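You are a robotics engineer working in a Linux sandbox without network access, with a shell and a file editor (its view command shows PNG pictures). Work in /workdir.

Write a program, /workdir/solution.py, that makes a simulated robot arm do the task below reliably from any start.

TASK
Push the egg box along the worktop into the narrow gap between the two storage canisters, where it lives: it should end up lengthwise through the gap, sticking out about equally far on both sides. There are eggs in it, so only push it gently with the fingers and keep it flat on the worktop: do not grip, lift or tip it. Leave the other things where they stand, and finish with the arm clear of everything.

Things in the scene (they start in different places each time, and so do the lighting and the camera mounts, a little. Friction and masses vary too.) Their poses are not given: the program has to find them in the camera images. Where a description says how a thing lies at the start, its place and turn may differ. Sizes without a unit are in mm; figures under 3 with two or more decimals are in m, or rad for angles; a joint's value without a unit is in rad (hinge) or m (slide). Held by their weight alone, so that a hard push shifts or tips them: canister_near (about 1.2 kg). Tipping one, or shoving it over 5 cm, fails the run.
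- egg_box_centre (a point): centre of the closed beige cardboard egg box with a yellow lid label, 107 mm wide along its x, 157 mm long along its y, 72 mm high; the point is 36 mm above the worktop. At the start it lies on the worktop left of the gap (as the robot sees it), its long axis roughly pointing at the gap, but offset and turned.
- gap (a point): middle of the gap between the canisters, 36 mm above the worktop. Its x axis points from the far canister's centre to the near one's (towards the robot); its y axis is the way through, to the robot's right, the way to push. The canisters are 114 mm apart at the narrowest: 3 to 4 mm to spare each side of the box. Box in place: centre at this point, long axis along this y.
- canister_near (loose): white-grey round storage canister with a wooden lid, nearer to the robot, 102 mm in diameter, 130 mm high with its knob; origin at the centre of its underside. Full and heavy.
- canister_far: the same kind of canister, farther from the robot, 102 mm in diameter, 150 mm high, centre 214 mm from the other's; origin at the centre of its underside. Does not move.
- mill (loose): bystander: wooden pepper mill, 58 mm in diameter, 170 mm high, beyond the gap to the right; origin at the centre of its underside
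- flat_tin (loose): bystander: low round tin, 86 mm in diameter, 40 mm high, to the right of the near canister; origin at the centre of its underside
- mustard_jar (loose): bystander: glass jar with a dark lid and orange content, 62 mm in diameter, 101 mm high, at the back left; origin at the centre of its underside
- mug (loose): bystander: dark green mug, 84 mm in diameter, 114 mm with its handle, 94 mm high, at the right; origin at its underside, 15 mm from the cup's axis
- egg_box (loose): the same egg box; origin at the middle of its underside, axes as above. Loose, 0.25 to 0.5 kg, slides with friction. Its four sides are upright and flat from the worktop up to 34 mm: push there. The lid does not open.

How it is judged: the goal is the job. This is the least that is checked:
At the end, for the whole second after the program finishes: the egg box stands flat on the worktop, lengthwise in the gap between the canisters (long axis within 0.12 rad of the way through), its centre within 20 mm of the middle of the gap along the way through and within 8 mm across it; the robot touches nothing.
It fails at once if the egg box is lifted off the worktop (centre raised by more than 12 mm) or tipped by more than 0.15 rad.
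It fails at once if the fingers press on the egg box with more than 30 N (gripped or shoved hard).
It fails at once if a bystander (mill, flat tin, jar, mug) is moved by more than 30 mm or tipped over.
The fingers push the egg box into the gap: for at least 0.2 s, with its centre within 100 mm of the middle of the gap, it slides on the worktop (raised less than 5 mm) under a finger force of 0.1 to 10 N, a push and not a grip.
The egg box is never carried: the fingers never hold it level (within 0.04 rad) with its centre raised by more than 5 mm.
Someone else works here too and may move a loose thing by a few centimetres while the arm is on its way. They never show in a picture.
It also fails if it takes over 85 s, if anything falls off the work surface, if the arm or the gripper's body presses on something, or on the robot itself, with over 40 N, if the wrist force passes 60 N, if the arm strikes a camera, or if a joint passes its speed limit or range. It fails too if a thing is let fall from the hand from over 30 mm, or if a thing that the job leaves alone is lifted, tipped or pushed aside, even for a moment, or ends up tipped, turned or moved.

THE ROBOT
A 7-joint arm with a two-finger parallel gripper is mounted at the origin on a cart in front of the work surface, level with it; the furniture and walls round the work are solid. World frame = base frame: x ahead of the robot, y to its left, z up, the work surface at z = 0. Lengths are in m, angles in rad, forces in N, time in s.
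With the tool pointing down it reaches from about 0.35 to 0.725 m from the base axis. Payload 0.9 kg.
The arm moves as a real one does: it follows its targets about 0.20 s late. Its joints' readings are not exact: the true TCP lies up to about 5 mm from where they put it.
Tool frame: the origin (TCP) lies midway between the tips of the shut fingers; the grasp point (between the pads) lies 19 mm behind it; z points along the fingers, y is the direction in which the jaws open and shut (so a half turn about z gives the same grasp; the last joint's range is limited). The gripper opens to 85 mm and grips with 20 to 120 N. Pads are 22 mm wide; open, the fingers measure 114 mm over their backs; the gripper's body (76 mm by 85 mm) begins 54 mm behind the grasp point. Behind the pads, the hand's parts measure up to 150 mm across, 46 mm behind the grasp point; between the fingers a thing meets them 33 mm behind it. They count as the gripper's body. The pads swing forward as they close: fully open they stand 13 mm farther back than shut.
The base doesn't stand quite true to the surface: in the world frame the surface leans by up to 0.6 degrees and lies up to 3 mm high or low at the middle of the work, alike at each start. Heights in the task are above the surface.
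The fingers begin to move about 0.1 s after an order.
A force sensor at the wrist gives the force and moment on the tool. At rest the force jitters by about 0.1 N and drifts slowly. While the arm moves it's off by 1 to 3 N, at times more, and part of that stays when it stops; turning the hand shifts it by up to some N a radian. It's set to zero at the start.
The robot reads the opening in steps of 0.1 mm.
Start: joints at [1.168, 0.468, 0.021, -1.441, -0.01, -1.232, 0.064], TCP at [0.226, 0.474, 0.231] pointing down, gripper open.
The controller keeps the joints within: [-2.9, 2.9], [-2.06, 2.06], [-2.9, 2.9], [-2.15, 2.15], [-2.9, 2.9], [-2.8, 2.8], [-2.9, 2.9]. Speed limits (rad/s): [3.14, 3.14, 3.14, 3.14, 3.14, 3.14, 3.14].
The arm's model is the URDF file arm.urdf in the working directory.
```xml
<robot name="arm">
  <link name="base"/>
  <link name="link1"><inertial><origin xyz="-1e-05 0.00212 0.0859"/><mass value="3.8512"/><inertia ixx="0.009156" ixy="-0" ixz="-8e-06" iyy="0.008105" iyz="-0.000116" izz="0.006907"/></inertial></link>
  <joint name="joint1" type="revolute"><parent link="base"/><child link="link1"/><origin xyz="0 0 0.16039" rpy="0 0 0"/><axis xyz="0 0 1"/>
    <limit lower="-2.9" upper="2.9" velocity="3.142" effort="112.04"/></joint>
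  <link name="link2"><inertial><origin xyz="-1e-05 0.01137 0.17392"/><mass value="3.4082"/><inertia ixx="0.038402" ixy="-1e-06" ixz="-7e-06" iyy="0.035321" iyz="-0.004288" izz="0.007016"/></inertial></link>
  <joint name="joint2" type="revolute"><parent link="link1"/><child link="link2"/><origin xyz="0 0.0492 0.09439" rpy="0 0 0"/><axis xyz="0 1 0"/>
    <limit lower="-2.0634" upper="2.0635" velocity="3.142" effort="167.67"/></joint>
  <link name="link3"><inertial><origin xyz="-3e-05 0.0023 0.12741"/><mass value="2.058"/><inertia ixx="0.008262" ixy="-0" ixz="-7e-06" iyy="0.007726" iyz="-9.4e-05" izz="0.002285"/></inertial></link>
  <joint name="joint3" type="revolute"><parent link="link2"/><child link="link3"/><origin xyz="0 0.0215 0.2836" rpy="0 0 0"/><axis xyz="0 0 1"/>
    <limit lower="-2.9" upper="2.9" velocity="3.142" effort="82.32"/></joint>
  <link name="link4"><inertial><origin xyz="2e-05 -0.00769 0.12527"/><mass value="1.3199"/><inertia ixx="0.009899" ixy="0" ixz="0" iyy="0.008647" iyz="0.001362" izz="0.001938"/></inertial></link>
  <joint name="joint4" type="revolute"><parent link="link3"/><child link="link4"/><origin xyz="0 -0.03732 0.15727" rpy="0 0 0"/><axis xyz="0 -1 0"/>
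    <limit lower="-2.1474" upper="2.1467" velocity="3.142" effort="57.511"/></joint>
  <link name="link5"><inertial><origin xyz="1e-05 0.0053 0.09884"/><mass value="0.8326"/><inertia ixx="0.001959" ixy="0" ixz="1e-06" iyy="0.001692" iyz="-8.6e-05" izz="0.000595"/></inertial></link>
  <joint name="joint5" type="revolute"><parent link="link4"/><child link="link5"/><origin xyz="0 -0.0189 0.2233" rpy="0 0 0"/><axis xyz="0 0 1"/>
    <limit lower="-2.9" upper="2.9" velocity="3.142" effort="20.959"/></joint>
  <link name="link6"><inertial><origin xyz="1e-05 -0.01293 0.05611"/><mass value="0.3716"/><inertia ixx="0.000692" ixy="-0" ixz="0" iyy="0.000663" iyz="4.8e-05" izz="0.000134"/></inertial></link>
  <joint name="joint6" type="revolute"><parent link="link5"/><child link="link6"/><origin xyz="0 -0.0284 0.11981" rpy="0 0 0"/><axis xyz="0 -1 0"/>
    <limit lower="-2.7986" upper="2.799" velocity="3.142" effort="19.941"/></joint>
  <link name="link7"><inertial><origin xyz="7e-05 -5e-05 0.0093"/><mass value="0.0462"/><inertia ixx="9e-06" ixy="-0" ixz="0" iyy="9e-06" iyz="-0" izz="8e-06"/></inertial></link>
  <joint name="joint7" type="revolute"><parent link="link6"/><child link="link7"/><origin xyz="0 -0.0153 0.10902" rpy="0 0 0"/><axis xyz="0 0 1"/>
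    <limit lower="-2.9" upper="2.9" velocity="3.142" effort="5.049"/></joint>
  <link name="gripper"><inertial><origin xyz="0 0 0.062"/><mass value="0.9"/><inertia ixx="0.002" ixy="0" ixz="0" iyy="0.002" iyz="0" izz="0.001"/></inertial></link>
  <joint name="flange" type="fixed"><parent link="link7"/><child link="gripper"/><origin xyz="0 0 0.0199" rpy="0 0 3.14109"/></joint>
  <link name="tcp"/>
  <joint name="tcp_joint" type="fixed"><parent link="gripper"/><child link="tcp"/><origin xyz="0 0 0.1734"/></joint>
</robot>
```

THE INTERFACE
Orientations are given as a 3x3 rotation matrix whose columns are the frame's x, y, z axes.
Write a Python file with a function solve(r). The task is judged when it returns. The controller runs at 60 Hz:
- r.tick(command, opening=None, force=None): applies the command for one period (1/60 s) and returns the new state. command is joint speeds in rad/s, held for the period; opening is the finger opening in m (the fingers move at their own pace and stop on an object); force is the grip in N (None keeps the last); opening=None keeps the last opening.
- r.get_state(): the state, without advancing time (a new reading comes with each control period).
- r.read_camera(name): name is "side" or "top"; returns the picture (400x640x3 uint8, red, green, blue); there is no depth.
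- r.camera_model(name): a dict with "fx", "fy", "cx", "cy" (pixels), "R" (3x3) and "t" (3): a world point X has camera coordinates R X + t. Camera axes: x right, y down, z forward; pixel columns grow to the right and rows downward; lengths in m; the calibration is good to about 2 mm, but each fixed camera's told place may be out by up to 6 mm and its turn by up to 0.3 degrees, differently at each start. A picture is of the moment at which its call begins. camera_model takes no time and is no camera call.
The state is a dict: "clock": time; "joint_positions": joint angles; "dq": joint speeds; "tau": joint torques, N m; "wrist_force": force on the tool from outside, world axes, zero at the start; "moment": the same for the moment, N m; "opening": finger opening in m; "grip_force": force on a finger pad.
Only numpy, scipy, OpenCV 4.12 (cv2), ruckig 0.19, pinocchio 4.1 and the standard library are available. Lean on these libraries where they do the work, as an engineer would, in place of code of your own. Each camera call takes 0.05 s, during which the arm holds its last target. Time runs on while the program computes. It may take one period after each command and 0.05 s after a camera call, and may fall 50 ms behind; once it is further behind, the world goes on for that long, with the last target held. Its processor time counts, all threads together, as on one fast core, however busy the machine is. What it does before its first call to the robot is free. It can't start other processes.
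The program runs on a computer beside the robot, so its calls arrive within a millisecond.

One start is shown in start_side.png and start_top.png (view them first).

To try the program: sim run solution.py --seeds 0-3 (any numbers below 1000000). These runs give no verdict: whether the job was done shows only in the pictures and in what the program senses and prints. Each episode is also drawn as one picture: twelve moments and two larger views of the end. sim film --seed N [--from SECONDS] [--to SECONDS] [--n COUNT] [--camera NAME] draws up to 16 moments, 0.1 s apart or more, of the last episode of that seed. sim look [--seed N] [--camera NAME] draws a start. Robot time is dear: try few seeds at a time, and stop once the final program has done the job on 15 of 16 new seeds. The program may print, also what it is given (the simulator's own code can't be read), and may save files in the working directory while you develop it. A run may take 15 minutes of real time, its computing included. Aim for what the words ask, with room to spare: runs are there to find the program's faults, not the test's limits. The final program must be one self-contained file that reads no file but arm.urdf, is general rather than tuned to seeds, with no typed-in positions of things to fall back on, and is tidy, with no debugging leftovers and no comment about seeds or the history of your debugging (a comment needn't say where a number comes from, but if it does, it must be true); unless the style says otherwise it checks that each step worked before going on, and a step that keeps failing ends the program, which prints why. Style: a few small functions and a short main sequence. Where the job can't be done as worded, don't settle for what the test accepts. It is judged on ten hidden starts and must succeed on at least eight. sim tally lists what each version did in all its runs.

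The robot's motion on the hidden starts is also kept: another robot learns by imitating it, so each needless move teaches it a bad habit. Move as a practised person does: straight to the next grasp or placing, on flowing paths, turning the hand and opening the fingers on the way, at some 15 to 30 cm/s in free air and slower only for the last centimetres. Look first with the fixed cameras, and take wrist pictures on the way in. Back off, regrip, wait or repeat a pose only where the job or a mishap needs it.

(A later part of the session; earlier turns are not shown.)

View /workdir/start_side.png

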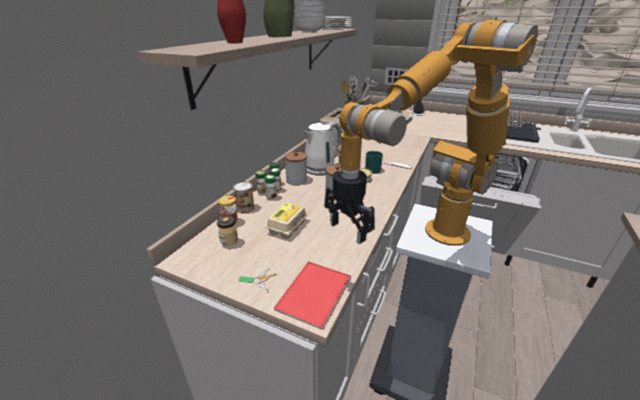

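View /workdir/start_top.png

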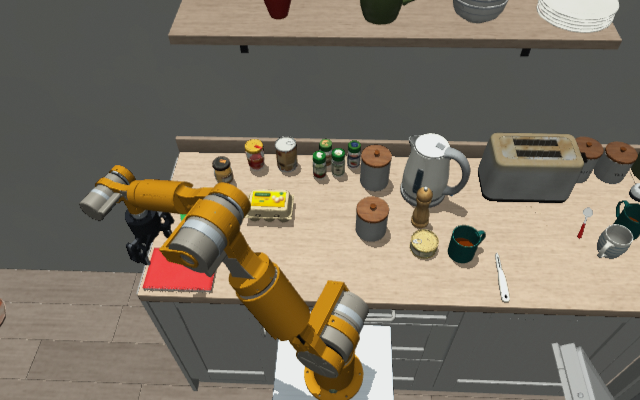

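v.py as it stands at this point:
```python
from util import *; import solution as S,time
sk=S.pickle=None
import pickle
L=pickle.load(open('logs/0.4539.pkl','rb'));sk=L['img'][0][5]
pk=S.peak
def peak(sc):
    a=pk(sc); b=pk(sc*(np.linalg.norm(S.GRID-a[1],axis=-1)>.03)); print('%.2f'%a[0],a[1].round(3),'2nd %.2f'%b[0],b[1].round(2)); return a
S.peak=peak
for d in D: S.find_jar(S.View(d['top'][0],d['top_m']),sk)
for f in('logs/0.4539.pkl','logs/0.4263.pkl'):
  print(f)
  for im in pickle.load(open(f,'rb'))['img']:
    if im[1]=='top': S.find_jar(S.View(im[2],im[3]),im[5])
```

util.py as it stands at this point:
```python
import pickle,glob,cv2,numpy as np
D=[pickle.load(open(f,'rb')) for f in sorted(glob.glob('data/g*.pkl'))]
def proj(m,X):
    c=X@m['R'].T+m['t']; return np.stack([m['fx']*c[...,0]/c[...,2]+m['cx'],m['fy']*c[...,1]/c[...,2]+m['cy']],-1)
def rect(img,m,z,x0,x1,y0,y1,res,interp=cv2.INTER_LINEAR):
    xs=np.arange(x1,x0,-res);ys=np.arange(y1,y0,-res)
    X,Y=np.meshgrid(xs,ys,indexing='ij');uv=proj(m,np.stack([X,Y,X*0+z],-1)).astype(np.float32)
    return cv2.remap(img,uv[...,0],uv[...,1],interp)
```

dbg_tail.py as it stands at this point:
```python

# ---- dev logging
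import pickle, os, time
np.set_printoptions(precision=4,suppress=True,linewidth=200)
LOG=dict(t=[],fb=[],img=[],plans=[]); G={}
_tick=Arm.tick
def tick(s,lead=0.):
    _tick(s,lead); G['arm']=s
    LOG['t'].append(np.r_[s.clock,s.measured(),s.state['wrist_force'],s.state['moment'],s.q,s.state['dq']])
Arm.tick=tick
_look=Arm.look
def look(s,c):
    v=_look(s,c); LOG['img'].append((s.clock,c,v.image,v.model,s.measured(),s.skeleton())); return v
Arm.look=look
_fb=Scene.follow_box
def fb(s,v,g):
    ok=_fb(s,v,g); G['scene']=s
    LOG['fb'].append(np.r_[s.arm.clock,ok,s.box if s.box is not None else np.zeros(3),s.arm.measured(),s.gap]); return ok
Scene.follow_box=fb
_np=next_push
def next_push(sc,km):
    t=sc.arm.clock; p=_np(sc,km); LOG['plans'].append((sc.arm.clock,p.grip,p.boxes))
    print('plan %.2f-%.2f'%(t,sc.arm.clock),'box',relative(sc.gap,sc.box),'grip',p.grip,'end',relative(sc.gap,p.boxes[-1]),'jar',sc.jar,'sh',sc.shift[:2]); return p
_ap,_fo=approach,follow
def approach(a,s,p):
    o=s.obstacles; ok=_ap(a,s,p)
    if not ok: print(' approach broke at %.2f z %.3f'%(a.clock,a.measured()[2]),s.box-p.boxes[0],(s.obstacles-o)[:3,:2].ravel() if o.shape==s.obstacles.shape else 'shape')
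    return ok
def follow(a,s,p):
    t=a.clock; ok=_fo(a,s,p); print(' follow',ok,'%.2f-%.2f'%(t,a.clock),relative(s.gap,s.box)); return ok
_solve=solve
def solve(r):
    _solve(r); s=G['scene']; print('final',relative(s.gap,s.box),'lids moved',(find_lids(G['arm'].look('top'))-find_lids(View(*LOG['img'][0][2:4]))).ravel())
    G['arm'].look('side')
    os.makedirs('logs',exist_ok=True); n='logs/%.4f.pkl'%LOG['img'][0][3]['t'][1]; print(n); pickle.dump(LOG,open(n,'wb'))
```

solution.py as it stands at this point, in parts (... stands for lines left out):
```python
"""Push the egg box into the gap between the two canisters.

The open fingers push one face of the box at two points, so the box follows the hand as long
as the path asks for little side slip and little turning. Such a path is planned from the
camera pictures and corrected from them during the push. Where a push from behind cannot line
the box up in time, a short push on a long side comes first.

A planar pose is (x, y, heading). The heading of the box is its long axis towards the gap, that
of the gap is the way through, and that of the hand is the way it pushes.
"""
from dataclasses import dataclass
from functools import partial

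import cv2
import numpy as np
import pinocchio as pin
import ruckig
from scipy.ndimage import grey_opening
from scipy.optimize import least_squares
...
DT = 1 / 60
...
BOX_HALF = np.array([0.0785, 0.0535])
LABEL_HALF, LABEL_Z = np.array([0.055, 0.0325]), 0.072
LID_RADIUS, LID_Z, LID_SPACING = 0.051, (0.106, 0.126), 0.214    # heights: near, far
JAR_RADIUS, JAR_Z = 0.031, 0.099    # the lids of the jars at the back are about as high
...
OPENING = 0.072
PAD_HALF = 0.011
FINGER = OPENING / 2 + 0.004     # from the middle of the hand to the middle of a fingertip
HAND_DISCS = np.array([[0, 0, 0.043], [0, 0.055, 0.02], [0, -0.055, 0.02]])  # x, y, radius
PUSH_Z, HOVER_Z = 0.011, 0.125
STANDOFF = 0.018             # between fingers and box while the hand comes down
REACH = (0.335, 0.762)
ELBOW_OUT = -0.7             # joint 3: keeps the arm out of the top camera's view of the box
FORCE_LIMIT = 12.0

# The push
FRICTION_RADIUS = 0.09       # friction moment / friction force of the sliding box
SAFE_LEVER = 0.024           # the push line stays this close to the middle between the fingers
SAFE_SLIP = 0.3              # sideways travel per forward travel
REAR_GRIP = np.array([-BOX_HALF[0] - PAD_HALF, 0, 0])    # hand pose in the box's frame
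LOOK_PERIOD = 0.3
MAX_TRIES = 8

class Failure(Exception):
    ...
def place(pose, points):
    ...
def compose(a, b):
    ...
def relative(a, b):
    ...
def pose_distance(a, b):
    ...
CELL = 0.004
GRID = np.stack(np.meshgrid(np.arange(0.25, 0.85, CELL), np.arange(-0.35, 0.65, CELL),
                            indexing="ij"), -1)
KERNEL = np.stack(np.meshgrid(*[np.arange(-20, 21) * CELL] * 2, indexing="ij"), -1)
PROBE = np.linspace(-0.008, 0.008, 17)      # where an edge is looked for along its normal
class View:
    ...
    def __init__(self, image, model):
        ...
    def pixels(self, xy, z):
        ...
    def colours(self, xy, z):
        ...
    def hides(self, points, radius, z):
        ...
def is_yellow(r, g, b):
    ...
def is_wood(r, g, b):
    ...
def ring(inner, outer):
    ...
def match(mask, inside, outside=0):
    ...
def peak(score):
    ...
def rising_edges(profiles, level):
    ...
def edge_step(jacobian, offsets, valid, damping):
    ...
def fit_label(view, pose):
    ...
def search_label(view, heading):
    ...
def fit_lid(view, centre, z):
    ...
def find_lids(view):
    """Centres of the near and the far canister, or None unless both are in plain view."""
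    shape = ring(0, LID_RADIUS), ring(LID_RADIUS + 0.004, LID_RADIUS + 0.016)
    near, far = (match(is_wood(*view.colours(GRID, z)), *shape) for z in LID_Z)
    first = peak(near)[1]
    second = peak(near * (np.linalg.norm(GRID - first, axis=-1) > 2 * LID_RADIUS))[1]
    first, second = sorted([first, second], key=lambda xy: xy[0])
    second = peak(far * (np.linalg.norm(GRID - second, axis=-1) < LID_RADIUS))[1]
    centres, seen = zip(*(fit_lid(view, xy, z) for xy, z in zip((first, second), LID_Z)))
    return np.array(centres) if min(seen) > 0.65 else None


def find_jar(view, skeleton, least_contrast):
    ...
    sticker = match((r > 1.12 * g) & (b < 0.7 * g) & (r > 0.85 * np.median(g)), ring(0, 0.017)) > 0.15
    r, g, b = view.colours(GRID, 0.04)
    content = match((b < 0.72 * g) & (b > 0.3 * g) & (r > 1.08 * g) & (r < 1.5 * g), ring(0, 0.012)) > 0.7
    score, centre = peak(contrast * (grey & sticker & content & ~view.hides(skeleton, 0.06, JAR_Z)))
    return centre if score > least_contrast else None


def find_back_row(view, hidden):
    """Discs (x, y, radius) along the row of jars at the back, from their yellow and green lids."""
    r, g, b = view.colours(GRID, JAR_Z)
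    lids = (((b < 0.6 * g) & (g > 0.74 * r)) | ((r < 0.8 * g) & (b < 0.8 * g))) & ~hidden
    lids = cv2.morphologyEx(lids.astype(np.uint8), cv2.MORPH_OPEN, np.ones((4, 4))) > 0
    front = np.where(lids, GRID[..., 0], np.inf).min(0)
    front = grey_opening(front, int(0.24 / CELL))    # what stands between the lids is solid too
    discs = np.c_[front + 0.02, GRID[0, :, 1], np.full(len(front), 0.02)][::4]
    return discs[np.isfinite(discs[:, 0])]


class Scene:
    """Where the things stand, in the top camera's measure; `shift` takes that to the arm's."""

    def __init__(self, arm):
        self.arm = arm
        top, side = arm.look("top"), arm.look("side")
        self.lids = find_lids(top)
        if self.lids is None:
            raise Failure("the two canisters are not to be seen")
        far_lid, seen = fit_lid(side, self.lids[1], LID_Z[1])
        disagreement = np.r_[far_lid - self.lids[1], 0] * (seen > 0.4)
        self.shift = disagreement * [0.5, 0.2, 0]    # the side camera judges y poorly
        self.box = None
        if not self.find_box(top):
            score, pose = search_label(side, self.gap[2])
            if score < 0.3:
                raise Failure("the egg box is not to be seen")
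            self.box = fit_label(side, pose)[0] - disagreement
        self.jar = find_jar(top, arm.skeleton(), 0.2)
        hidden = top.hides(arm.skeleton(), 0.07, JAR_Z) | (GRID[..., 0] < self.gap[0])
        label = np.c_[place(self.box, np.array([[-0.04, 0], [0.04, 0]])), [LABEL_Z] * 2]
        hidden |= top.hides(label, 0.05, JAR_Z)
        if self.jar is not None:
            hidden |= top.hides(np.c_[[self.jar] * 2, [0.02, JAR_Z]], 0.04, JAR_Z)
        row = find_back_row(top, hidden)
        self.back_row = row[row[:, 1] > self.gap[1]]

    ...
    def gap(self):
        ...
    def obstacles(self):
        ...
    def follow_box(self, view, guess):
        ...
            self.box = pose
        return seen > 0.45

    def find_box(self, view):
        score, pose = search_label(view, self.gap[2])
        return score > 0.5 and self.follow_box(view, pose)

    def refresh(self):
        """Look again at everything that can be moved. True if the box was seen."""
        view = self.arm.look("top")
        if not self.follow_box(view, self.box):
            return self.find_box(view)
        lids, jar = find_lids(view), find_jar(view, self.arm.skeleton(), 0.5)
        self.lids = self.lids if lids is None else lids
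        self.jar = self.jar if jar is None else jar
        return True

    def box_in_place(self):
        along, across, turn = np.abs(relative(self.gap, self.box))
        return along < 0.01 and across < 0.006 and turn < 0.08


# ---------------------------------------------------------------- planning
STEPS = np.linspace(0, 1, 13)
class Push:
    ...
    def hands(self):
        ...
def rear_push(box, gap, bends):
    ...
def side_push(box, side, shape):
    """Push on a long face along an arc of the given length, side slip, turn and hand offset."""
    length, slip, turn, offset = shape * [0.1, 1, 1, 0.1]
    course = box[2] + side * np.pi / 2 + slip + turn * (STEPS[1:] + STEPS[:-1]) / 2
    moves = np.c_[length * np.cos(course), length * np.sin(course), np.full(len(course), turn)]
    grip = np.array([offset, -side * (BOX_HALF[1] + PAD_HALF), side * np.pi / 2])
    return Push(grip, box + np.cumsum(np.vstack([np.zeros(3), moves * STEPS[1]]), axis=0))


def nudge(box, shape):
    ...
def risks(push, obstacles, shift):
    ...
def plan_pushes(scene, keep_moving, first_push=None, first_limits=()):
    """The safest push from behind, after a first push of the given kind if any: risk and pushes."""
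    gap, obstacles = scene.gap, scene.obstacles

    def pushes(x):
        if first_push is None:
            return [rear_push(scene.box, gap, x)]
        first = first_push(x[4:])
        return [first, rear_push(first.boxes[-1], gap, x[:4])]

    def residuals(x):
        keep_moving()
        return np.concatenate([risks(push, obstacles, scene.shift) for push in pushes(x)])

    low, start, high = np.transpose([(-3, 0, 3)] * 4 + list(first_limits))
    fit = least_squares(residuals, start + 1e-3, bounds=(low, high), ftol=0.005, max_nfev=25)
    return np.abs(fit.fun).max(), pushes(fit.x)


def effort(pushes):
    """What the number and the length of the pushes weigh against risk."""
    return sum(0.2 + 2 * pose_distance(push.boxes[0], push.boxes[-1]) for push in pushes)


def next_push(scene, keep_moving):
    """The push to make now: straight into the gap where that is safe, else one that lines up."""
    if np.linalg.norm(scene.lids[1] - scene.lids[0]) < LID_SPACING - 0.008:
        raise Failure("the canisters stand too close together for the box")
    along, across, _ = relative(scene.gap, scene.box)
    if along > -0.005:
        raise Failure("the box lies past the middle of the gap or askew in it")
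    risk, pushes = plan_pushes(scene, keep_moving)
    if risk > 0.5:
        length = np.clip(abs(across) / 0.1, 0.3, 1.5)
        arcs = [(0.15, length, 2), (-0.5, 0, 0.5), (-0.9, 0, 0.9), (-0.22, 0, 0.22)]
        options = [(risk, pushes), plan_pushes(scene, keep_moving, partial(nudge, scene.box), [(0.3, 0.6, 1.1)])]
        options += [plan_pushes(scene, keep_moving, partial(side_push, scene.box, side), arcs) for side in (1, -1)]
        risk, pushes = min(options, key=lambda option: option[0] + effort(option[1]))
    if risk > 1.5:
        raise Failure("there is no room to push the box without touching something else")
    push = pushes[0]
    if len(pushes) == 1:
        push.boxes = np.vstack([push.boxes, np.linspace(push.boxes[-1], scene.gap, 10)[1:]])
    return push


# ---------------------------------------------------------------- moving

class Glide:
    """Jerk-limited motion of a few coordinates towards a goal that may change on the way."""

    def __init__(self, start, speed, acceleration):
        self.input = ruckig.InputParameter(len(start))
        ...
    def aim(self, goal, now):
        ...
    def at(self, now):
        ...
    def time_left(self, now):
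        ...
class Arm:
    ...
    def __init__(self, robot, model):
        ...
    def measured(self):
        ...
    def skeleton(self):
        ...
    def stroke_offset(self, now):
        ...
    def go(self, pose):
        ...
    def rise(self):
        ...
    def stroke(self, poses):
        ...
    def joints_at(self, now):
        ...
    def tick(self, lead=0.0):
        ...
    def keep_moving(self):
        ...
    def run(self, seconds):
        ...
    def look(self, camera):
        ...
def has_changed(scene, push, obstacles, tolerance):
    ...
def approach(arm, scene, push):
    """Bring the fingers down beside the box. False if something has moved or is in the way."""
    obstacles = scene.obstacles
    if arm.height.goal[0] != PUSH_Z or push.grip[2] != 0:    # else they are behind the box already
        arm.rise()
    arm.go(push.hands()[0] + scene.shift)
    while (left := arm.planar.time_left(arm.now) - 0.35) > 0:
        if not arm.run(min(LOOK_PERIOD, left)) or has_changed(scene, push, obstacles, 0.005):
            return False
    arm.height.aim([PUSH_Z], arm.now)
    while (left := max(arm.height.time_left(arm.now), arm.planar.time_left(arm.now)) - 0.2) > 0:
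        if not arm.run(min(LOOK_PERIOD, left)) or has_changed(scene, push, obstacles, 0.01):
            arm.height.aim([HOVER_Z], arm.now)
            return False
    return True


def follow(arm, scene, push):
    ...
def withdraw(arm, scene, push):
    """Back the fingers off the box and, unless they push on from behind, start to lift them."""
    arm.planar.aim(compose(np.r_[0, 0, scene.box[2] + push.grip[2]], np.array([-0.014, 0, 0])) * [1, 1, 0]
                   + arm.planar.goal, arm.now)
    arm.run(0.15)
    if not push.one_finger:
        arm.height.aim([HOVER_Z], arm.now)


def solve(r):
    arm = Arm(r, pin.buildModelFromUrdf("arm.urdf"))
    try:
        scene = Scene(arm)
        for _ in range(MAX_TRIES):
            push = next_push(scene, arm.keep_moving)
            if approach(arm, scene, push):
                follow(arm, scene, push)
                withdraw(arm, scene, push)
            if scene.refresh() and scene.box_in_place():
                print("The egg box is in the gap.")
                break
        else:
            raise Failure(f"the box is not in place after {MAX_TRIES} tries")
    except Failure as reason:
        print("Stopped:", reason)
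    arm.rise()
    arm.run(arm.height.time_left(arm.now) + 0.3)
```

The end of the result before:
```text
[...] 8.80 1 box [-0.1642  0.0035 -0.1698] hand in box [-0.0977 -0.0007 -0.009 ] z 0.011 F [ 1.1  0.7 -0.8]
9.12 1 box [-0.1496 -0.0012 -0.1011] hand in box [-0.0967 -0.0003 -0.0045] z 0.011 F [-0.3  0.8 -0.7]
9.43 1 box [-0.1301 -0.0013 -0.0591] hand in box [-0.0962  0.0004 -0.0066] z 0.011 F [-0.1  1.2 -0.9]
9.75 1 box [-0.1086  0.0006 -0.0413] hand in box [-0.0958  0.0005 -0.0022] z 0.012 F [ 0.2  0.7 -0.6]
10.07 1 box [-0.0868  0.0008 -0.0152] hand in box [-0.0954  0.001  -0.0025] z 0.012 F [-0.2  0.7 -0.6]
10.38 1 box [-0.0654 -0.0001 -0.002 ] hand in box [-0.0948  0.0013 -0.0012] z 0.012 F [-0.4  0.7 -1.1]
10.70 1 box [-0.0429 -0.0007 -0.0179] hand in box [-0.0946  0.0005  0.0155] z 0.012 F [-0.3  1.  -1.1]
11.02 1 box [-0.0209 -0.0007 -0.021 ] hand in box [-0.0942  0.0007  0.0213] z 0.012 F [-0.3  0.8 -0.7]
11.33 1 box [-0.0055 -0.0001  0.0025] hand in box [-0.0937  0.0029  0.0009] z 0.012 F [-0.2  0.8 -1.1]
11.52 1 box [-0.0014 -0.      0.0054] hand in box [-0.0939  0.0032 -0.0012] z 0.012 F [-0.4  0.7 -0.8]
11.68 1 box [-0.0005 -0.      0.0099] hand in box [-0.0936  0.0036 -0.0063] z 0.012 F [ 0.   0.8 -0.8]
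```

```bash
cd /workdir; cat > pl.py <<'E'
import pickle,sys,numpy as np,cv2
rows=[]
for f in sys.argv[1:]:
    T=np.array(pickle.load(open(f,'rb'))['t']);t=T[:,0]
    im=np.full((330,1600,3),255,np.uint8)
    k=2;dt=t[k:]-t[:-k];v=np.linalg.norm(T[k:,1:4]-T[:-k,1:4],axis=1)/dt;w=np.abs(np.unwrap(T[:,4])[k:]-np.unwrap(T[:,4])[:-k])/dt
    for y in(0,.1,.2,.3): cv2.line(im,(0,int(320-y*1000)),(1600,int(320-y*1000)),(200,200,200))
    for s in range(18): cv2.line(im,(s*90,0),(s*90,330),(230,230,230))
    for y,c in((v,(0,0,255)),(w/10,(0,160,0)),(T[k:,3],(255,0,0))): cv2.polylines(im,[np.c_[t[k:]*90,320-y*1000].astype(np.int32)],False,c,1,cv2.LINE_AA)
    rows.append(im); print(f,T[:,11:18].min(0).round(2),T[:,11:18].max(0).round(2))
cv2.imwrite('z.png',np.vstack(rows))
E
python pl.py logs/0.4433.pkl logs/0.4460.pkl logs/0.4327.pkl logs/0.4414.pkl
```

View /workdir/z.png

View /workdir/pics/film_49_2.png

```text
logs/0.4433.pkl [ 0.53  0.47 -0.7  -1.47 -0.01 -1.57 -1.87] [ 1.18  1.37  0.02 -0.39  0.75 -0.94  0.06]
logs/0.4460.pkl [ 0.31  0.47 -0.7  -1.91 -0.01 -1.28 -2.08] [ 1.23  1.15  0.02 -1.04  0.84 -0.7   0.35]
logs/0.4327.pkl [ 0.45  0.47 -0.7  -1.52 -0.01 -1.26 -1.98] [ 1.17  1.13  0.02 -1.09  0.76 -0.91  0.06]
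logs/0.4414.pkl [ 0.49  0.47 -0.7  -1.84 -0.01 -1.23 -1.96] [ 1.21  1.1   0.02 -1.17  0.82 -0.75  0.07]
```

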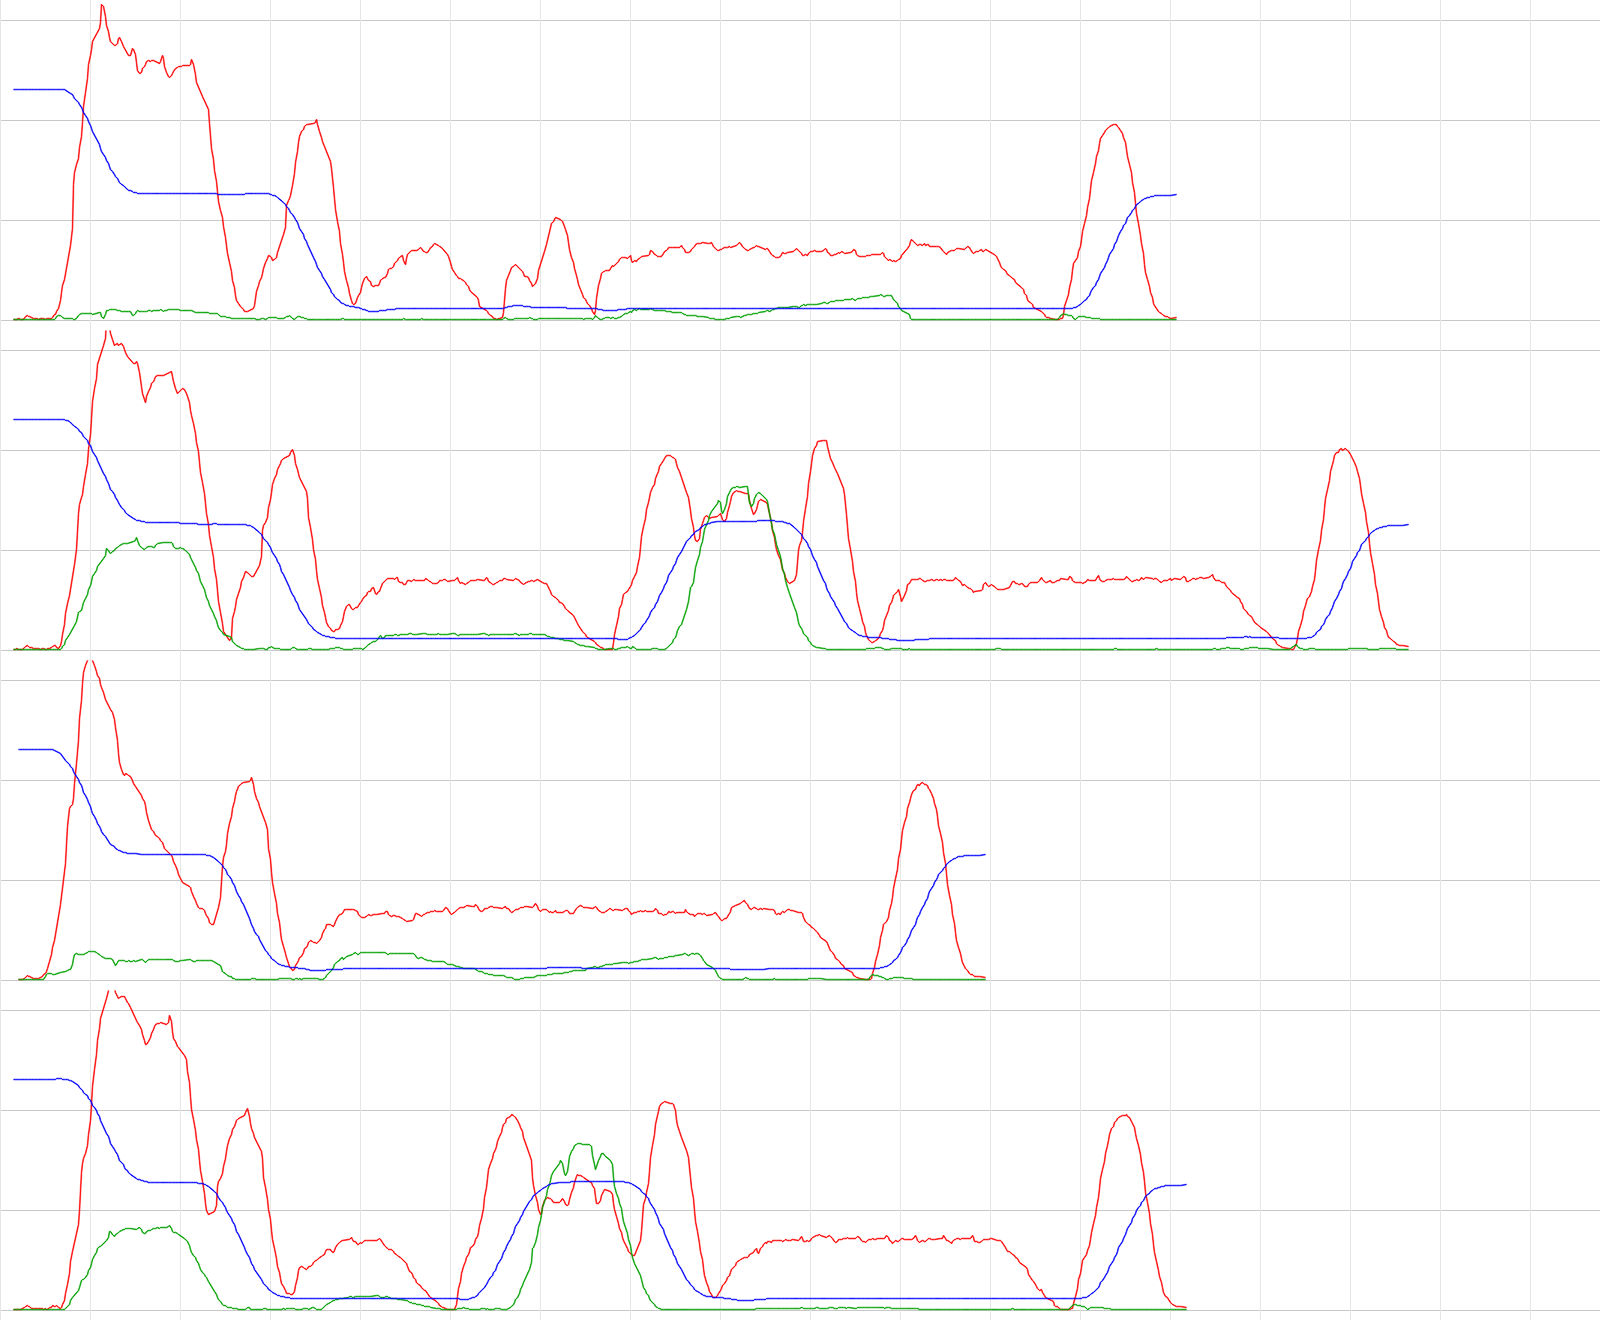

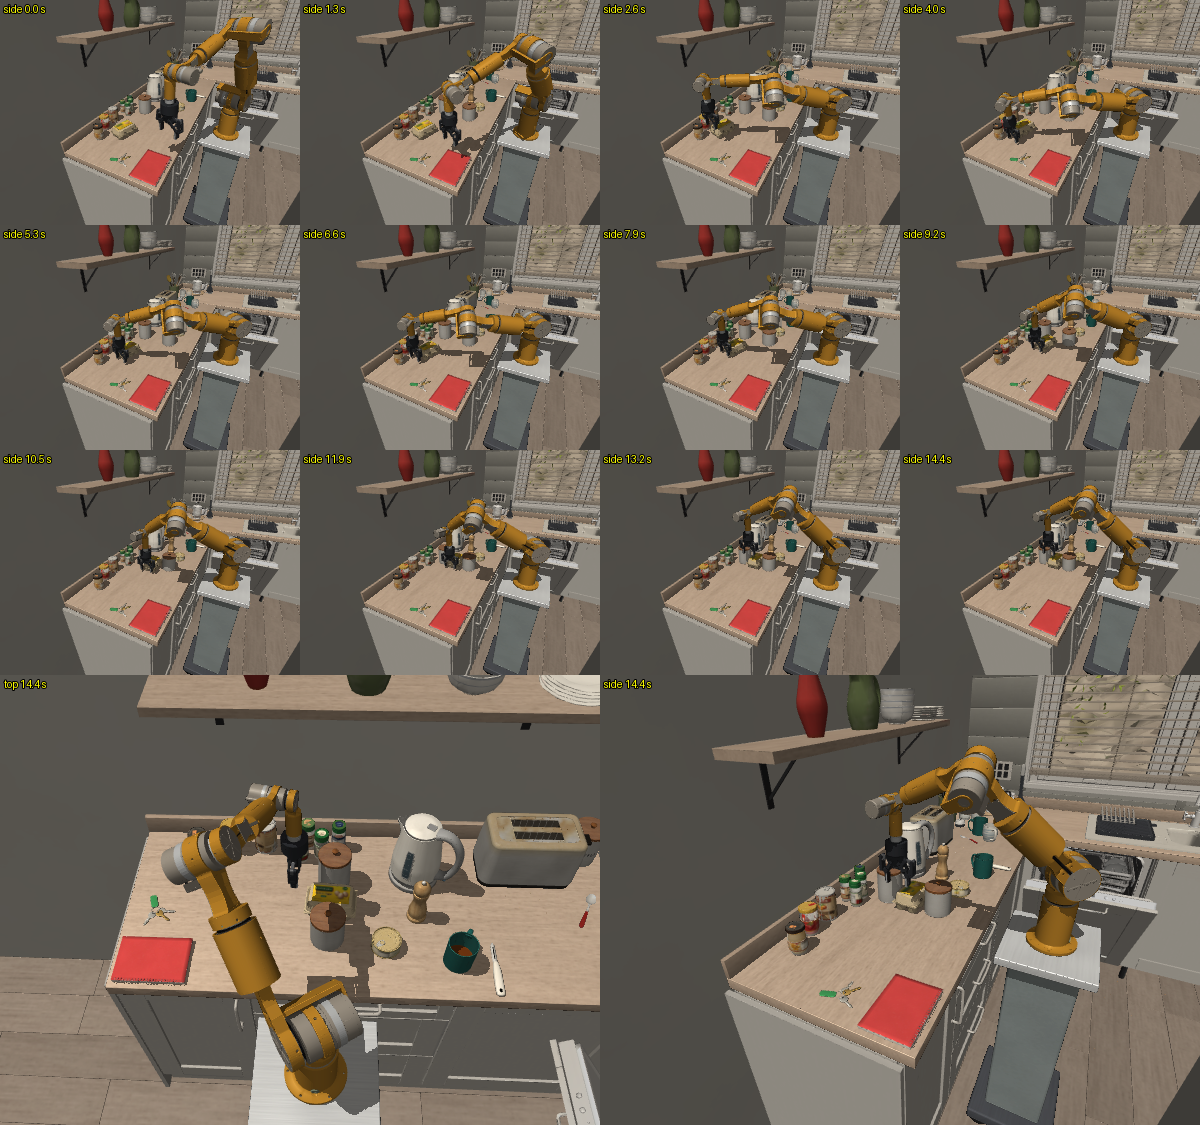

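```bash
cd /workdir; cat > v.py <<'E'
import pickle,numpy as np,glob,solution as S
np.set_printoptions(precision=3,suppress=True,linewidth=200)
for f,t in(('0.4433',2.1),('0.4460',1.5)):
    L=pickle.load(open(f'logs/{f}.pkl','rb'));T=np.array(L['t']);b=L['fb'][0][2:5]
    for tt in(t-.05,t,t+.05):
        h=T[np.searchsorted(T[:,0],tt),1:4];print(f,h,b,np.linalg.norm(h-np.r_[b[:2],.036]),np.linalg.norm(h[:2]-b[:2]))
for f in('0.4460','0.4499','0.4414','0.4263'):
    L=pickle.load(open(f'logs/{f}.pkl','rb'));print(f)
    print(' '.join('%.1f:%d(%.0f)'%(r[0],r[1],1e3*np.linalg.norm(r[5:8]-np.r_[r[2:4],.036])) for r in L['fb'][:22]))
E
python v.py
cat > mc.py <<'E'
from util import *; import solution as S,copy,collections
np.set_printoptions(precision=3,suppress=True,linewidth=220)
class R:
    def __init__(s,d): s.d=d
    def get_state(s): return s.d['s']
    def tick(s,*a,**k): return s.d['s']
    def read_camera(s,n): return s.d[n][0]
    def camera_model(s,n): return s.d[n+'_m']
SC=[S.Scene(S.Arm(R(d),S.pin.buildModelFromUrdf('arm.urdf'))) for d in D]
rng=np.random.default_rng(0);C=collections.Counter()
for i in range(400):
    sc=copy.copy(SC[rng.integers(40)]);o=SC[rng.integers(40)];sc.jar=SC[rng.integers(40)].jar
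    a=rng.uniform(0,6.3);sc.box=o.box+np.r_[.025*np.cos(a),.025*np.sin(a),rng.normal(0,.08)]*(i%2)
    ob=sc.obstacles;be=np.abs(S.relative(sc.box,ob)[:,:2])-S.BOX_HALF
    if (np.linalg.norm(be.clip(0),axis=1)-ob[:,2]).min()<.015 or S.relative(sc.gap,sc.box)[0]>-.14: continue
    b0=sc.box;seq='';worst=0
    try:
        for k in range(6):
            p=S.next_push(sc,lambda:0);seq+='n' if p.one_finger else 'R' if p.grip[2]==0 else 's' if p.grip[2]>0 else 'f'
            q=S.Push(p.grip,p.boxes[:13],p.one_finger);worst=max(worst,np.abs(S.risks(q,ob,sc.shift)).max())
            sc.box=p.boxes[-1]+rng.normal(0,1,3)*[.003,.003,.015]
            if seq[-1]=='R':break
    except S.Failure as e: seq+='!'
    C[seq]+=1
    if len(seq)>2 or '!' in seq or worst>.8: print(seq,'%.2f'%worst,b0,S.relative(sc.gap,b0),sc.gap,sc.jar)
print(C)
E
OMP_NUM_THREADS=1 python mc.py
```

```text
0.4433 [0.529 0.427 0.127] [ 0.616  0.294 -1.876] 0.1833811633234532 0.15940589556077944
0.4433 [0.529 0.427 0.127] [ 0.616  0.294 -1.876] 0.1833811633234532 0.15940589556077944
0.4433 [0.542 0.425 0.127] [ 0.616  0.294 -1.876] 0.17624491735241832 0.15110747732872387
0.4460 [0.286 0.337 0.131] [ 0.456  0.132 -1.877] 0.2833147896380477 0.2667757787046974
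0.4460 [0.288 0.333 0.131] [ 0.456  0.132 -1.877] 0.27873059306485504 0.2621818783451646
0.4460 [0.294 0.32  0.129] [ 0.456  0.132 -1.877] 0.26564643953865036 0.2488146306681634
0.4460
0.1:1(456) 0.8:1(453) 1.1:1(400) 1.4:1(302) 1.8:0(219) 1.8:1(198) 1.8:1(183) 2.5:0(116) 2.8:0(118) 3.1:0(93) 3.3:0(84) 4.3:0(71) 4.6:0(71) 5.0:0(71) 5.3:0(71) 5.6:0(71) 6.0:0(71) 6.3:0(71) 6.5:0(71) 6.7:0(70) 7.6:0(100) 7.9:1(109)
0.4499
0.1:1(514) 0.7:1(511) 1.1:1(455) 1.4:1(350) 1.7:1(254) 2.0:1(169) 2.4:1(126) 2.7:0(93) 2.9:0(84) 3.9:0(71) 4.2:0(71) 4.5:0(71) 4.8:0(71) 5.0:0(70) 5.8:0(101) 6.2:1(108) 6.2:1(106) 6.7:1(121) 7.0:1(138) 7.4:1(118) 7.6:1(110) 8.8:1(101)
0.4414
0.1:1(450) 0.8:1(447) 1.1:1(392) 1.4:1(291) 1.8:1(206) 2.0:1(163) 2.3:1(126) 2.6:0(95) 2.8:0(87) 3.8:0(73) 4.1:0(73) 4.5:0(73) 4.8:0(73) 5.0:0(73) 5.8:1(103) 6.2:1(117) 6.5:1(120) 6.7:1(129) 7.0:1(140) 7.4:1(118) 7.6:1(110) 8.8:1(93)
0.4263
0.1:1(447) 0.7:1(445) 1.0:1(391) 1.3:1(296) 1.6:1(211) 2.0:1(140) 2.3:1(98) 2.4:1(99) 2.6:0(110) 2.8:0(115) 3.0:0(104) 3.1:0(91) 3.3:0(86) 4.3:1(77) 4.6:1(77) 4.9:1(77) 5.3:1(77) 5.6:1(76) 5.8:1(76) 6.7:1(86) 7.3:1(122) 7.6:1(117)
! 0.00 [ 0.626  0.247 -1.637] [-0.324  0.028  0.014] [ 0.573 -0.074 -1.65 ] [0.646 0.386]
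fR 1.18 [ 0.605  0.26  -1.616] [-0.354  0.083 -0.154] [ 0.561 -0.101 -1.462] [0.658 0.39 ]
! 0.00 [ 0.626  0.247 -1.637] [-0.343  0.046 -0.042] [ 0.573 -0.095 -1.594] [0.67  0.378]
nR 0.96 [ 0.626  0.247 -1.637] [-0.324  0.028  0.014] [ 0.573 -0.074 -1.65 ] [0.65  0.414]
nfR 0.60 [ 0.605  0.295 -1.482] [-0.337  0.086  0.116] [ 0.51  -0.04  -1.598] [0.71  0.398]
nnfR 0.03 [ 0.553  0.316 -1.101] [-0.422 -0.015  0.514] [ 0.549 -0.106 -1.615] [0.674 0.382]
! 0.00 [ 0.626  0.247 -1.637] [-0.333  0.067 -0.106] [ 0.573 -0.089 -1.531] [0.678 0.374]
sR 0.81 [ 0.399  0.092 -1.274] [-0.151 -0.176  0.386] [ 0.561 -0.073 -1.659] [0.674 0.382]
! 0.00 [ 0.566  0.295 -1.255] [-0.416  0.07   0.326] [ 0.493 -0.12  -1.581] [0.646 0.386]
! 0.00 [ 0.597  0.318 -1.461] [-0.187  0.104  0.041] [ 0.506  0.124 -1.502] [0.702 0.374]
fR 1.18 [ 0.567  0.291 -1.461] [-0.162  0.072  0.04 ] [ 0.506  0.124 -1.502] [0.67  0.386]
nR 1.45 [ 0.626  0.222 -1.736] [-0.302  0.055 -0.169] [ 0.572 -0.08  -1.567] [0.678 0.374]
nsR 0.21 [ 0.553  0.316 -1.152] [-0.433  0.035  0.363] [ 0.541 -0.118 -1.515] [0.678 0.374]
nR 0.84 [ 0.613  0.292 -1.59 ] [-0.328  0.062  0.061] [ 0.524 -0.029 -1.651] [0.682 0.426]
fR 1.34 [ 0.616  0.294 -1.876] [-0.365  0.061 -0.283] [ 0.548 -0.07  -1.592] [0.654 0.418]
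nnsR 0.06 [ 0.509  0.32  -1.807] [-0.452 -0.069 -0.267] [ 0.591 -0.129 -1.54 ] [0.654 0.418]
Counter({'R': 186, 'sR': 122, 'fR': 18, 'nR': 16, '!': 5, 'nfR': 1, 'nnfR': 1, 'nsR': 1, 'nnsR': 1})
```

```bash
cd /workdir; python - <<'E'
s=open('solution.py').read()
def rep(a,b):
    global s
    assert a in s,a
    s=s.replace(a,b)
def block(a,b,new):
    global s
    i=s.index(a);j=s.index(b) if b else len(s)
    s=s[:i]+new+s[j:]
rep('"""Centres of the near and the far canister, or None unless both are in plain view."""','"""Centres of the near and the far canister, and the share of each outline that was seen."""')
rep("return np.array(centres) if min(seen) > 0.65 else None","return np.array(centres), np.array(seen)")
rep('''def find_back_row(view, hidden):
    """Discs (x, y, radius) along the row of jars at the back, from their yellow and green lids."""
''','''def find_back_row(view, skeleton, gap, box, jar):
    """Discs (x, y, radius) along the row of jars at the back, from their yellow and green lids."""
    label = np.c_[place(box, np.array([[-0.04, 0], [0.04, 0]])), [LABEL_Z] * 2]
    hidden = (GRID[..., 0] < gap[0]) | view.hides(skeleton, 0.07, JAR_Z) | view.hides(label, 0.05, JAR_Z)
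    if jar is not None:
        hidden |= view.hides(np.c_[[jar] * 2, [0.02, JAR_Z]], 0.04, JAR_Z)
''')
rep("discs[np.isfinite(discs[:, 0])]","discs[np.isfinite(discs[:, 0]) & (discs[:, 1] > gap[1])]")
block("    def __init__(self, arm):","    @property\n    def gap",'''    def __init__(self, arm):
        self.arm = arm
        top, side = arm.look("top"), arm.look("side")
        self.lids, seen = find_lids(top)
        if seen.min() < 0.6:
            raise Failure("the two canisters are not to be seen")
        far_lid, seen = fit_lid(side, self.lids[1], LID_Z[1])
        self.side_offset = np.r_[far_lid - self.lids[1], 0] * (seen > 0.4)
        self.shift = self.side_offset * [0.5, 0.2, 0]    # the side camera judges y poorly
        self.box = None
        if not self.find_box(top):
            self.box = self.box_from_side(side, 0.3)
        if self.box is None:
            raise Failure("the egg box is not to be seen")
        self.jar = find_jar(top, arm.skeleton(), 0.2)
        self.back_row = find_back_row(top, arm.skeleton(), self.gap, self.box, self.jar)

''')
block("    def refresh(self)","    def box_in_place",'''    def box_from_side(self, view, least_score):
        """Rough box pose from a side picture, or None."""
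        score, pose = search_label(view, self.gap[2])
        return fit_label(view, pose)[0] - self.side_offset if score > least_score else None

    def refresh(self):
        """Look again at everything that can be moved. True if the top camera saw the box."""
        top = self.arm.look("top")
        if self.follow_box(top, self.box):
            lids, seen = find_lids(top)
            plain = (seen > 0.9) & (np.linalg.norm(lids - self.lids, axis=1) < 0.06)
            self.lids = np.where(plain[:, None], lids, self.lids)
            jar = find_jar(top, self.arm.skeleton(), 0.5)
            self.jar = self.jar if jar is None else jar
            return True
        if self.find_box(top):
            return True
        rough = self.box_from_side(self.arm.look("side"), 0.5)
        if rough is not None and pose_distance(rough, self.box) > 0.016:
            self.box = rough
        return False

''')
block("def next_push","# ---------------------------------------------------------------- moving",'''def next_push(scene, keep_moving):
    """The push to make now: straight into the gap where that is safe, else one that prepares it."""
    along, across, _ = relative(scene.gap, scene.box)
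    if np.linalg.norm(scene.lids[1] - scene.lids[0]) < LID_SPACING - 0.008:
        raise Failure("the canisters stand too close together for the box")
    if along > -0.005:
        raise Failure("the box has gone all the way, but is not seen to lie right")
    options = [plan_pushes(scene, keep_moving)]
    if options[0][0] > 0.5:
        length = np.clip(abs(across) / 0.1, 0.3, 1.5)
        arcs = [(0.15, length, 2), (-0.5, 0, 0.5), (-0.9, 0, 0.9), (-0.22, 0, 0.22)]
        options += [plan_pushes(scene, keep_moving, partial(nudge, scene.box), [(0.3, 0.6, 1.1)]),
                    plan_pushes(scene, keep_moving, partial(side_push, scene.box, 1), arcs),
                    plan_pushes(scene, keep_moving, partial(side_push, scene.box, -1), arcs)]
    _, (push, *later) = min(options, key=lambda option: option[0] + effort(option[1]))
    if risks(push, scene.obstacles, scene.shift).max() > 1.5:
        raise Failure("there is no room to push the box without touching something else")
    if not later:
        push.boxes = np.vstack([push.boxes, np.linspace(push.boxes[-1], scene.gap, 10)[1:]])
    return push


''')
rep('''"""The safest push from behind, after a first push of the given kind if any: risk and pushes."""''','''"""The safest push from behind, after a first push of the given kind if any: risk and pushes.

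    first_limits holds (lowest, first guess, highest) for each shape number of the first push.
    """''')
rep('''"""Push on a long face along an arc of the given length, side slip, turn and hand offset."""''','''"""Push on a long face along an arc; shape is length, side slip, turn, hand offset (dm, rad)."""''')
block("    arm.planar.aim(compose(np.r_[0, 0, scene","    arm.run(0.15)",'''    heading = scene.box[2] + push.grip[2]
    arm.planar.aim(arm.planar.goal - 0.014 * np.array([np.cos(heading), np.sin(heading), 0]), arm.now)
''')
rep("""        if not arm.run(min(LOOK_PERIOD, left)) or has_changed(scene, push, obstacles, 0.005):
            return False""","""        if not arm.run(min(LOOK_PERIOD, left)):
            raise Failure("the hand met something on its way")
        if has_changed(scene, push, obstacles, 0.005):
            return False""")
rep("""        print("Stopped:", reason)
""","""        print("Stopped:", reason)
""")
rep("FRICTION_RADIUS = 0.09       # friction moment / friction force of the sliding box","FRICTION_RADIUS = 0.09       # friction moment / friction force, taken as if the box stood on its corners")
rep("""Where a push from behind cannot line
the box up in time, a short push on a long side comes first.""","""Where a push from behind cannot line
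the box up in time, or the hand has no room for it, a push on a long side or a one-finger nudge
comes first.""")
open('solution.py','w').write(s)
s=open('dbg_tail.py').read()
rep("(find_lids(G['arm'].look('top'))-find_lids(View(*LOG['img'][0][2:4]))).ravel()","(find_lids(G['arm'].look('top'))[0]-find_lids(View(*LOG['img'][0][2:4]))[0]).ravel()")
rep("_solve=solve","""_bs=Scene.box_from_side
def bs(s,v,l):
    p=_bs(s,v,l); print('   side %.1f'%s.arm.clock, None if p is None or s.box is None else (p-s.box).round(3)); return p
Scene.box_from_side=bs
_solve=solve""")
rep("s=G['scene']; print(","s=G['scene']; s.refresh(); F=np.array(LOG['fb']); F=F[F[:,1]>0]; be=[np.linalg.norm((np.abs(relative(F[:,2:5],np.r_[l,0])[:,:2])-BOX_HALF).clip(0),axis=1).min()-.0487 for l in s.lids]; print('min clearance',np.round(be,4)); print(")
open('dbg_tail.py','w').write(s)
E
cat > v.py <<'E'
exec(open('mc.py').read().split('rng=')[0])
for sc,d in zip(SC,D):
    top=S.View(d['top'][0],d['top_m']);side=S.View(d['side'][0],d['side_m'])
    scr,p=S.search_label(side,sc.gap[2]); f,seen=S.fit_label(side,p)
    print('%.2f %.2f'%(scr,seen),f-sc.side_offset-sc.box,'%.4f'%S.pose_distance(f-sc.side_offset,sc.box),'lidseen %.2f'%S.fit_lid(side,sc.lids[1],S.LID_Z[1])[1])
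E
python v.py | paste - -; cat solution.py dbg_tail.py > dbg.py; sim run dbg.py --seeds 8-13
```

```text
0.65 0.61 [-0.002 -0.01  -0.007] 0.0103 lidseen 0.53	0.70 0.89 [-0.001 -0.007 -0.015] 0.0071 lidseen 1.00
0.44 0.00 [ 0.007  0.013 -0.025] 0.0151 lidseen 0.91	0.65 0.73 [ 0.002 -0.013 -0.025] 0.0132 lidseen 1.00
0.64 0.47 [ 0.002 -0.006 -0.028] 0.0071 lidseen 0.83	0.65 0.67 [-0.001 -0.012 -0.011] 0.0121 lidseen 1.00
0.69 0.81 [0. 0. 0.] 0.0000 lidseen 0.95	0.53 0.00 [ 0.002 -0.004 -0.016] 0.0047 lidseen 0.91
0.59 0.61 [-0.012  0.016 -0.01 ] 0.0203 lidseen 0.27	0.68 0.84 [0. 0. 0.] 0.0000 lidseen 1.00
0.30 0.00 [-0.001  0.001  0.08 ] 0.0065 lidseen 0.56	0.57 0.11 [-0.001 -0.007 -0.001] 0.0075 lidseen 0.73
0.70 0.86 [ 0.002 -0.012  0.001] 0.0119 lidseen 0.98	0.61 0.40 [-0.    -0.006 -0.007] 0.0062 lidseen 0.95
0.66 0.77 [0. 0. 0.] 0.0000 lidseen 0.92	0.69 0.84 [-0.    -0.006 -0.016] 0.0063 lidseen 0.98
0.69 0.90 [ 0.    -0.005 -0.01 ] 0.0052 lidseen 0.83	0.71 0.93 [ 0.003 -0.007 -0.007] 0.0077 lidseen 0.83
0.69 0.81 [-0.    -0.009 -0.013] 0.0089 lidseen 0.98	0.68 0.79 [ 0.002 -0.01  -0.024] 0.0105 lidseen 0.97
0.11 0.00 [ 0.367  0.133 -0.873] 0.3964 lidseen 1.00	0.60 0.41 [ 0.001 -0.011 -0.006] 0.0109 lidseen 0.77
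0.63 0.77 [0. 0. 0.] 0.0000 lidseen 1.00	0.56 0.46 [-0.001 -0.01  -0.   ] 0.0104 lidseen 0.95
0.70 0.90 [0. 0. 0.] 0.0000 lidseen 0.84	0.42 0.00 [ 0.003 -0.003 -0.009] 0.0041 lidseen 0.98
0.64 0.64 [ 0.    -0.009 -0.012] 0.0090 lidseen 0.94	0.65 0.64 [ 0.005 -0.006 -0.033] 0.0082 lidseen 0.98
0.68 0.84 [0. 0. 0.] 0.0000 lidseen 0.88	0.61 0.39 [ 0.004 -0.011 -0.023] 0.0117 lidseen 0.98
0.65 0.61 [-0.001 -0.006 -0.02 ] 0.0065 lidseen 0.94	0.66 0.67 [ 0.003 -0.006 -0.031] 0.0070 lidseen 0.95
0.61 0.53 [-0.008  0.007 -0.029] 0.0110 lidseen 0.14	0.67 0.80 [0. 0. 0.] 0.0000 lidseen 1.00
0.65 0.74 [0. 0. 0.] 0.0000 lidseen 0.73	0.37 0.00 [-0.001 -0.007 -0.028] 0.0072 lidseen 0.98
0.69 0.86 [0. 0. 0.] 0.0000 lidseen 1.00	0.48 0.21 [-0.002 -0.004 -0.002] 0.0044 lidseen 0.92
0.63 0.59 [0. 0. 0.] 0.0000 lidseen 0.91	0.54 0.20 [ 0.001 -0.005 -0.009] 0.0055 lidseen 0.97
seed 8: ran (9.73 s, 0.05 s of it while the program computed)
  peaks (forces smoothed over 0.04 s; joint_speed as a share of its limit): {'wrist_N': 1.34, 'joint_speed': 0.42}; upsets: ['egg_box was moved 16 mm at 1.6 s']
  printed:
       side 0.1 None
    plan 0.08-0.25 box [-0.1755  0.0163 -0.0115] grip [-0.0895  0.      0.    ] end [0. 0. 0.] jar [0.67  0.378] sh [ 0.0012 -0.0008]
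       side 0.7 [-0.    -0.    -0.006]
     approach broke at 1.63 z 0.126 [0.0101 0.0168 0.0076] [-0.0001 -0.      0.      0.      0.      0.    ]
    plan 1.70-1.85 box [-0.1916  0.0274  0.0035] grip [-0.0895  0.      0.    ] end [0. 0. 0.] jar [0.67  0.378] sh [ 0.0012 -0.0008]
     follow None 2.90-6.73 [-0.0013  0.0001  0.0016]
    The egg box is in the gap.
    min clearance [0.004  0.0043]
    final [-0.0003  0.0002  0.0097] lids moved [-0.0002  0.     -0.     -0.0001]
    logs/0.4459.pkl
seed 9: ran (13.12 s, 0.05 s of it while the program computed)
  peaks (forces smoothed over 0.04 s; joint_speed as a share of its limit): {'wrist_N': 2.93, 'joint_speed': 0.48}; upsets: ['egg_box was moved 22 mm at 1.7 s']
  printed:
    plan 0.08-0.27 box [-0.4352  0.0056  0.2477] grip [-0.0895  0.      0.    ] end [0. 0. 0.] jar [0.682 0.366] sh [-0.  0.]
     approach broke at 1.75 z 0.126 [-0.0183 -0.0108 -0.0191] [-0.      0.      0.0001 -0.      0.      0.    ]
    plan 1.82-1.88 box [-0.4257 -0.0134  0.2291] grip [-0.0895  0.      0.    ] end [0. 0. 0.] jar [0.682 0.366] sh [-0.  0.]
     follow None 2.97-10.08 [-0.0009  0.0003 -0.0014]
    The egg box is in the gap.
    min clearance [0.0043 0.0047]
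    final [-0.0001  0.0003  0.0015] lids moved [-0.0001 -0.      0.0001  0.0001]
    logs/0.4531.pkl
seed 10: ran (15.55 s)
  peaks (forces smoothed over 0.04 s; joint_speed as a share of its limit): {'wrist_N': 1.67, 'joint_speed': 0.47}
  printed:
    plan 0.08-0.43 box [-0.2093 -0.1041  0.0402] grip [ 0.0134 -0.0645  1.5708] end [-0.225  -0.0157  0.1437] jar [0.654 0.382] sh [-0.0015  0.0033]
       side 2.5 None
       side 3.0 None
       side 3.1 None
     follow None 3.10-5.48 [-0.2251 -0.0159  0.1431]
       side 5.7 None
    plan 5.73-5.83 box [-0.2251 -0.0159  0.1431] grip [-0.0895  0.      0.    ] end [0. 0. 0.] jar [0.654 0.382] sh [-0.0015  0.0033]
       side 6.6 None
     approach broke at 6.92 z 0.128 [-0.0054 -0.0007 -0.0088] [-0.  0. -0.  0.  0.  0.]
    plan 6.98-7.08 box [-0.2243 -0.0219  0.1557] grip [-0.0895  0.      0.    ] end [0. 0. 0.] jar [0.654 0.382] sh [-0.0015  0.0033]
     follow None 8.27-12.57 [-0.0015  0.0006  0.0119]
    The egg box is in the gap.
    min clearance [0.0031 0.0036]
    final [-0.0006  0.0007  0.0062] lids moved [-0.0001  0.      0.      0.    ]
    logs/0.4495.pkl
seed 11: ran (16.33 s)
  peaks (forces smoothed over 0.04 s; joint_speed as a share of its limit): {'wrist_N': 1.08, 'joint_speed': 0.43}
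  printed:
    plan 0.08-0.43 box [-0.3182 -0.0947 -0.3365] grip [ 0.0218 -0.0645  1.5708] end [-0.2979  0.008  -0.0478] jar [0.666 0.394] sh [0.012  0.0014]
       side 2.4 None
       side 2.6 None
     follow None 2.57-5.28 [-0.2984  0.0077 -0.0493]
       side 5.5 None
    plan 5.53-5.53 box [-0.2984  0.0077 -0.0493] grip [-0.0895  0.      0.    ] end [0. 0. 0.] jar [0.666 0.394] sh [0.012  0.0014]
       side 6.4 [-0.003 -0.007 -0.002]
     follow None 8.05-13.35 [-0.0012 -0.0005  0.0016]
    The egg box is in the gap.
    min clearance [0.003  0.0043]
    final [-0.0002 -0.0002  0.0026] lids moved [-0.0008  0.0001  0.     -0.    ]
    logs/0.4422.pkl
seed 12: ran (15.08 s, 0.05 s of it while the program computed)
  peaks (forces smoothed over 0.04 s; joint_speed as a share of its limit): {'wrist_N': 0.97, 'joint_speed': 0.43}
  printed:
    plan 0.08-0.57 box [-0.2527 -0.018  -0.4341] grip [ 0.022  -0.0645  1.5708] end [-0.2339  0.0267 -0.2495] jar [0.674 0.382] sh [0.0009 0.0021]
       side 2.8 None
       side 3.0 None
     follow None 2.97-4.80 [-0.2343  0.0264 -0.2535]
       side 5.0 None
    plan 5.05-5.15 box [-0.2343  0.0264 -0.2535] grip [-0.0895  0.      0.    ] end [0. 0. 0.] jar [0.674 0.382] sh [0.0009 0.0021]
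       side 5.9 [-0.001 -0.005 -0.003]
     follow None 7.62-12.10 [-0.0016  0.      0.0066]
    The egg box is in the gap.
    min clearance [0.004  0.0054]
    final [-0.0005  0.      0.0068] lids moved [ 0.0001 -0.     -0.      0.    ]
    logs/0.4497.pkl
seed 13: ran (13.46 s, 0.06 s of it while the program computed)
  peaks (forces smoothed over 0.04 s; joint_speed as a share of its limit): {'wrist_N': 2.81, 'joint_speed': 0.33}; upsets: ['egg_box was moved 32 mm at 1.1 s']
  printed:
       side 0.1 None
    plan 0.08-0.31 box [-0.4235 -0.059  -0.1861] grip [-0.0895  0.      0.    ] end [0. 0. 0.] jar [0.682 0.358] sh [-0.0063  0.0015]
       side 0.7 [ 0.    -0.    -0.008]
     approach broke at 1.01 z 0.176 [-0.002   0.0106  0.0246] [0. 0. 0. 0. 0. 0.]
    plan 1.07-1.23 box [-0.4341 -0.0612 -0.1647] grip [-0.0895  0.      0.    ] end [0. 0. 0.] jar [0.682 0.358] sh [-0.0063  0.0015]
     approach broke at 1.56 z 0.126 [-0.0174 -0.027  -0.0113] [0. 0. 0. 0. 0. 0.]
    plan 1.62-1.79 box [-0.4063 -0.0774 -0.1759] grip [-0.0895  0.      0.    ] end [0. 0. 0.] jar [0.682 0.358] sh [-0.0063  0.0015]
     follow None 2.98-10.47 [-0.0011 -0.      0.0022]
    The egg box is in the gap.
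    min clearance [0.0045 0.0044]
    final [-0.0002  0.      0.004 ] lids moved [ 0.     -0.     -0.0001  0.    ]
    logs/0.4337.pkl
seed 8 drawn, picture: /workdir/pics/film_57_8.png
seed 9 drawn, picture: /workdir/pics/film_57_9.png
seed 10 drawn, picture: /workdir/pics/film_57_10.png
seed 11 drawn, picture: /workdir/pics/film_57_11.png
seed 12 drawn, picture: /workdir/pics/film_57_12.png
seed 13 drawn, picture: /workdir/pics/film_57_13.png
6 run
```

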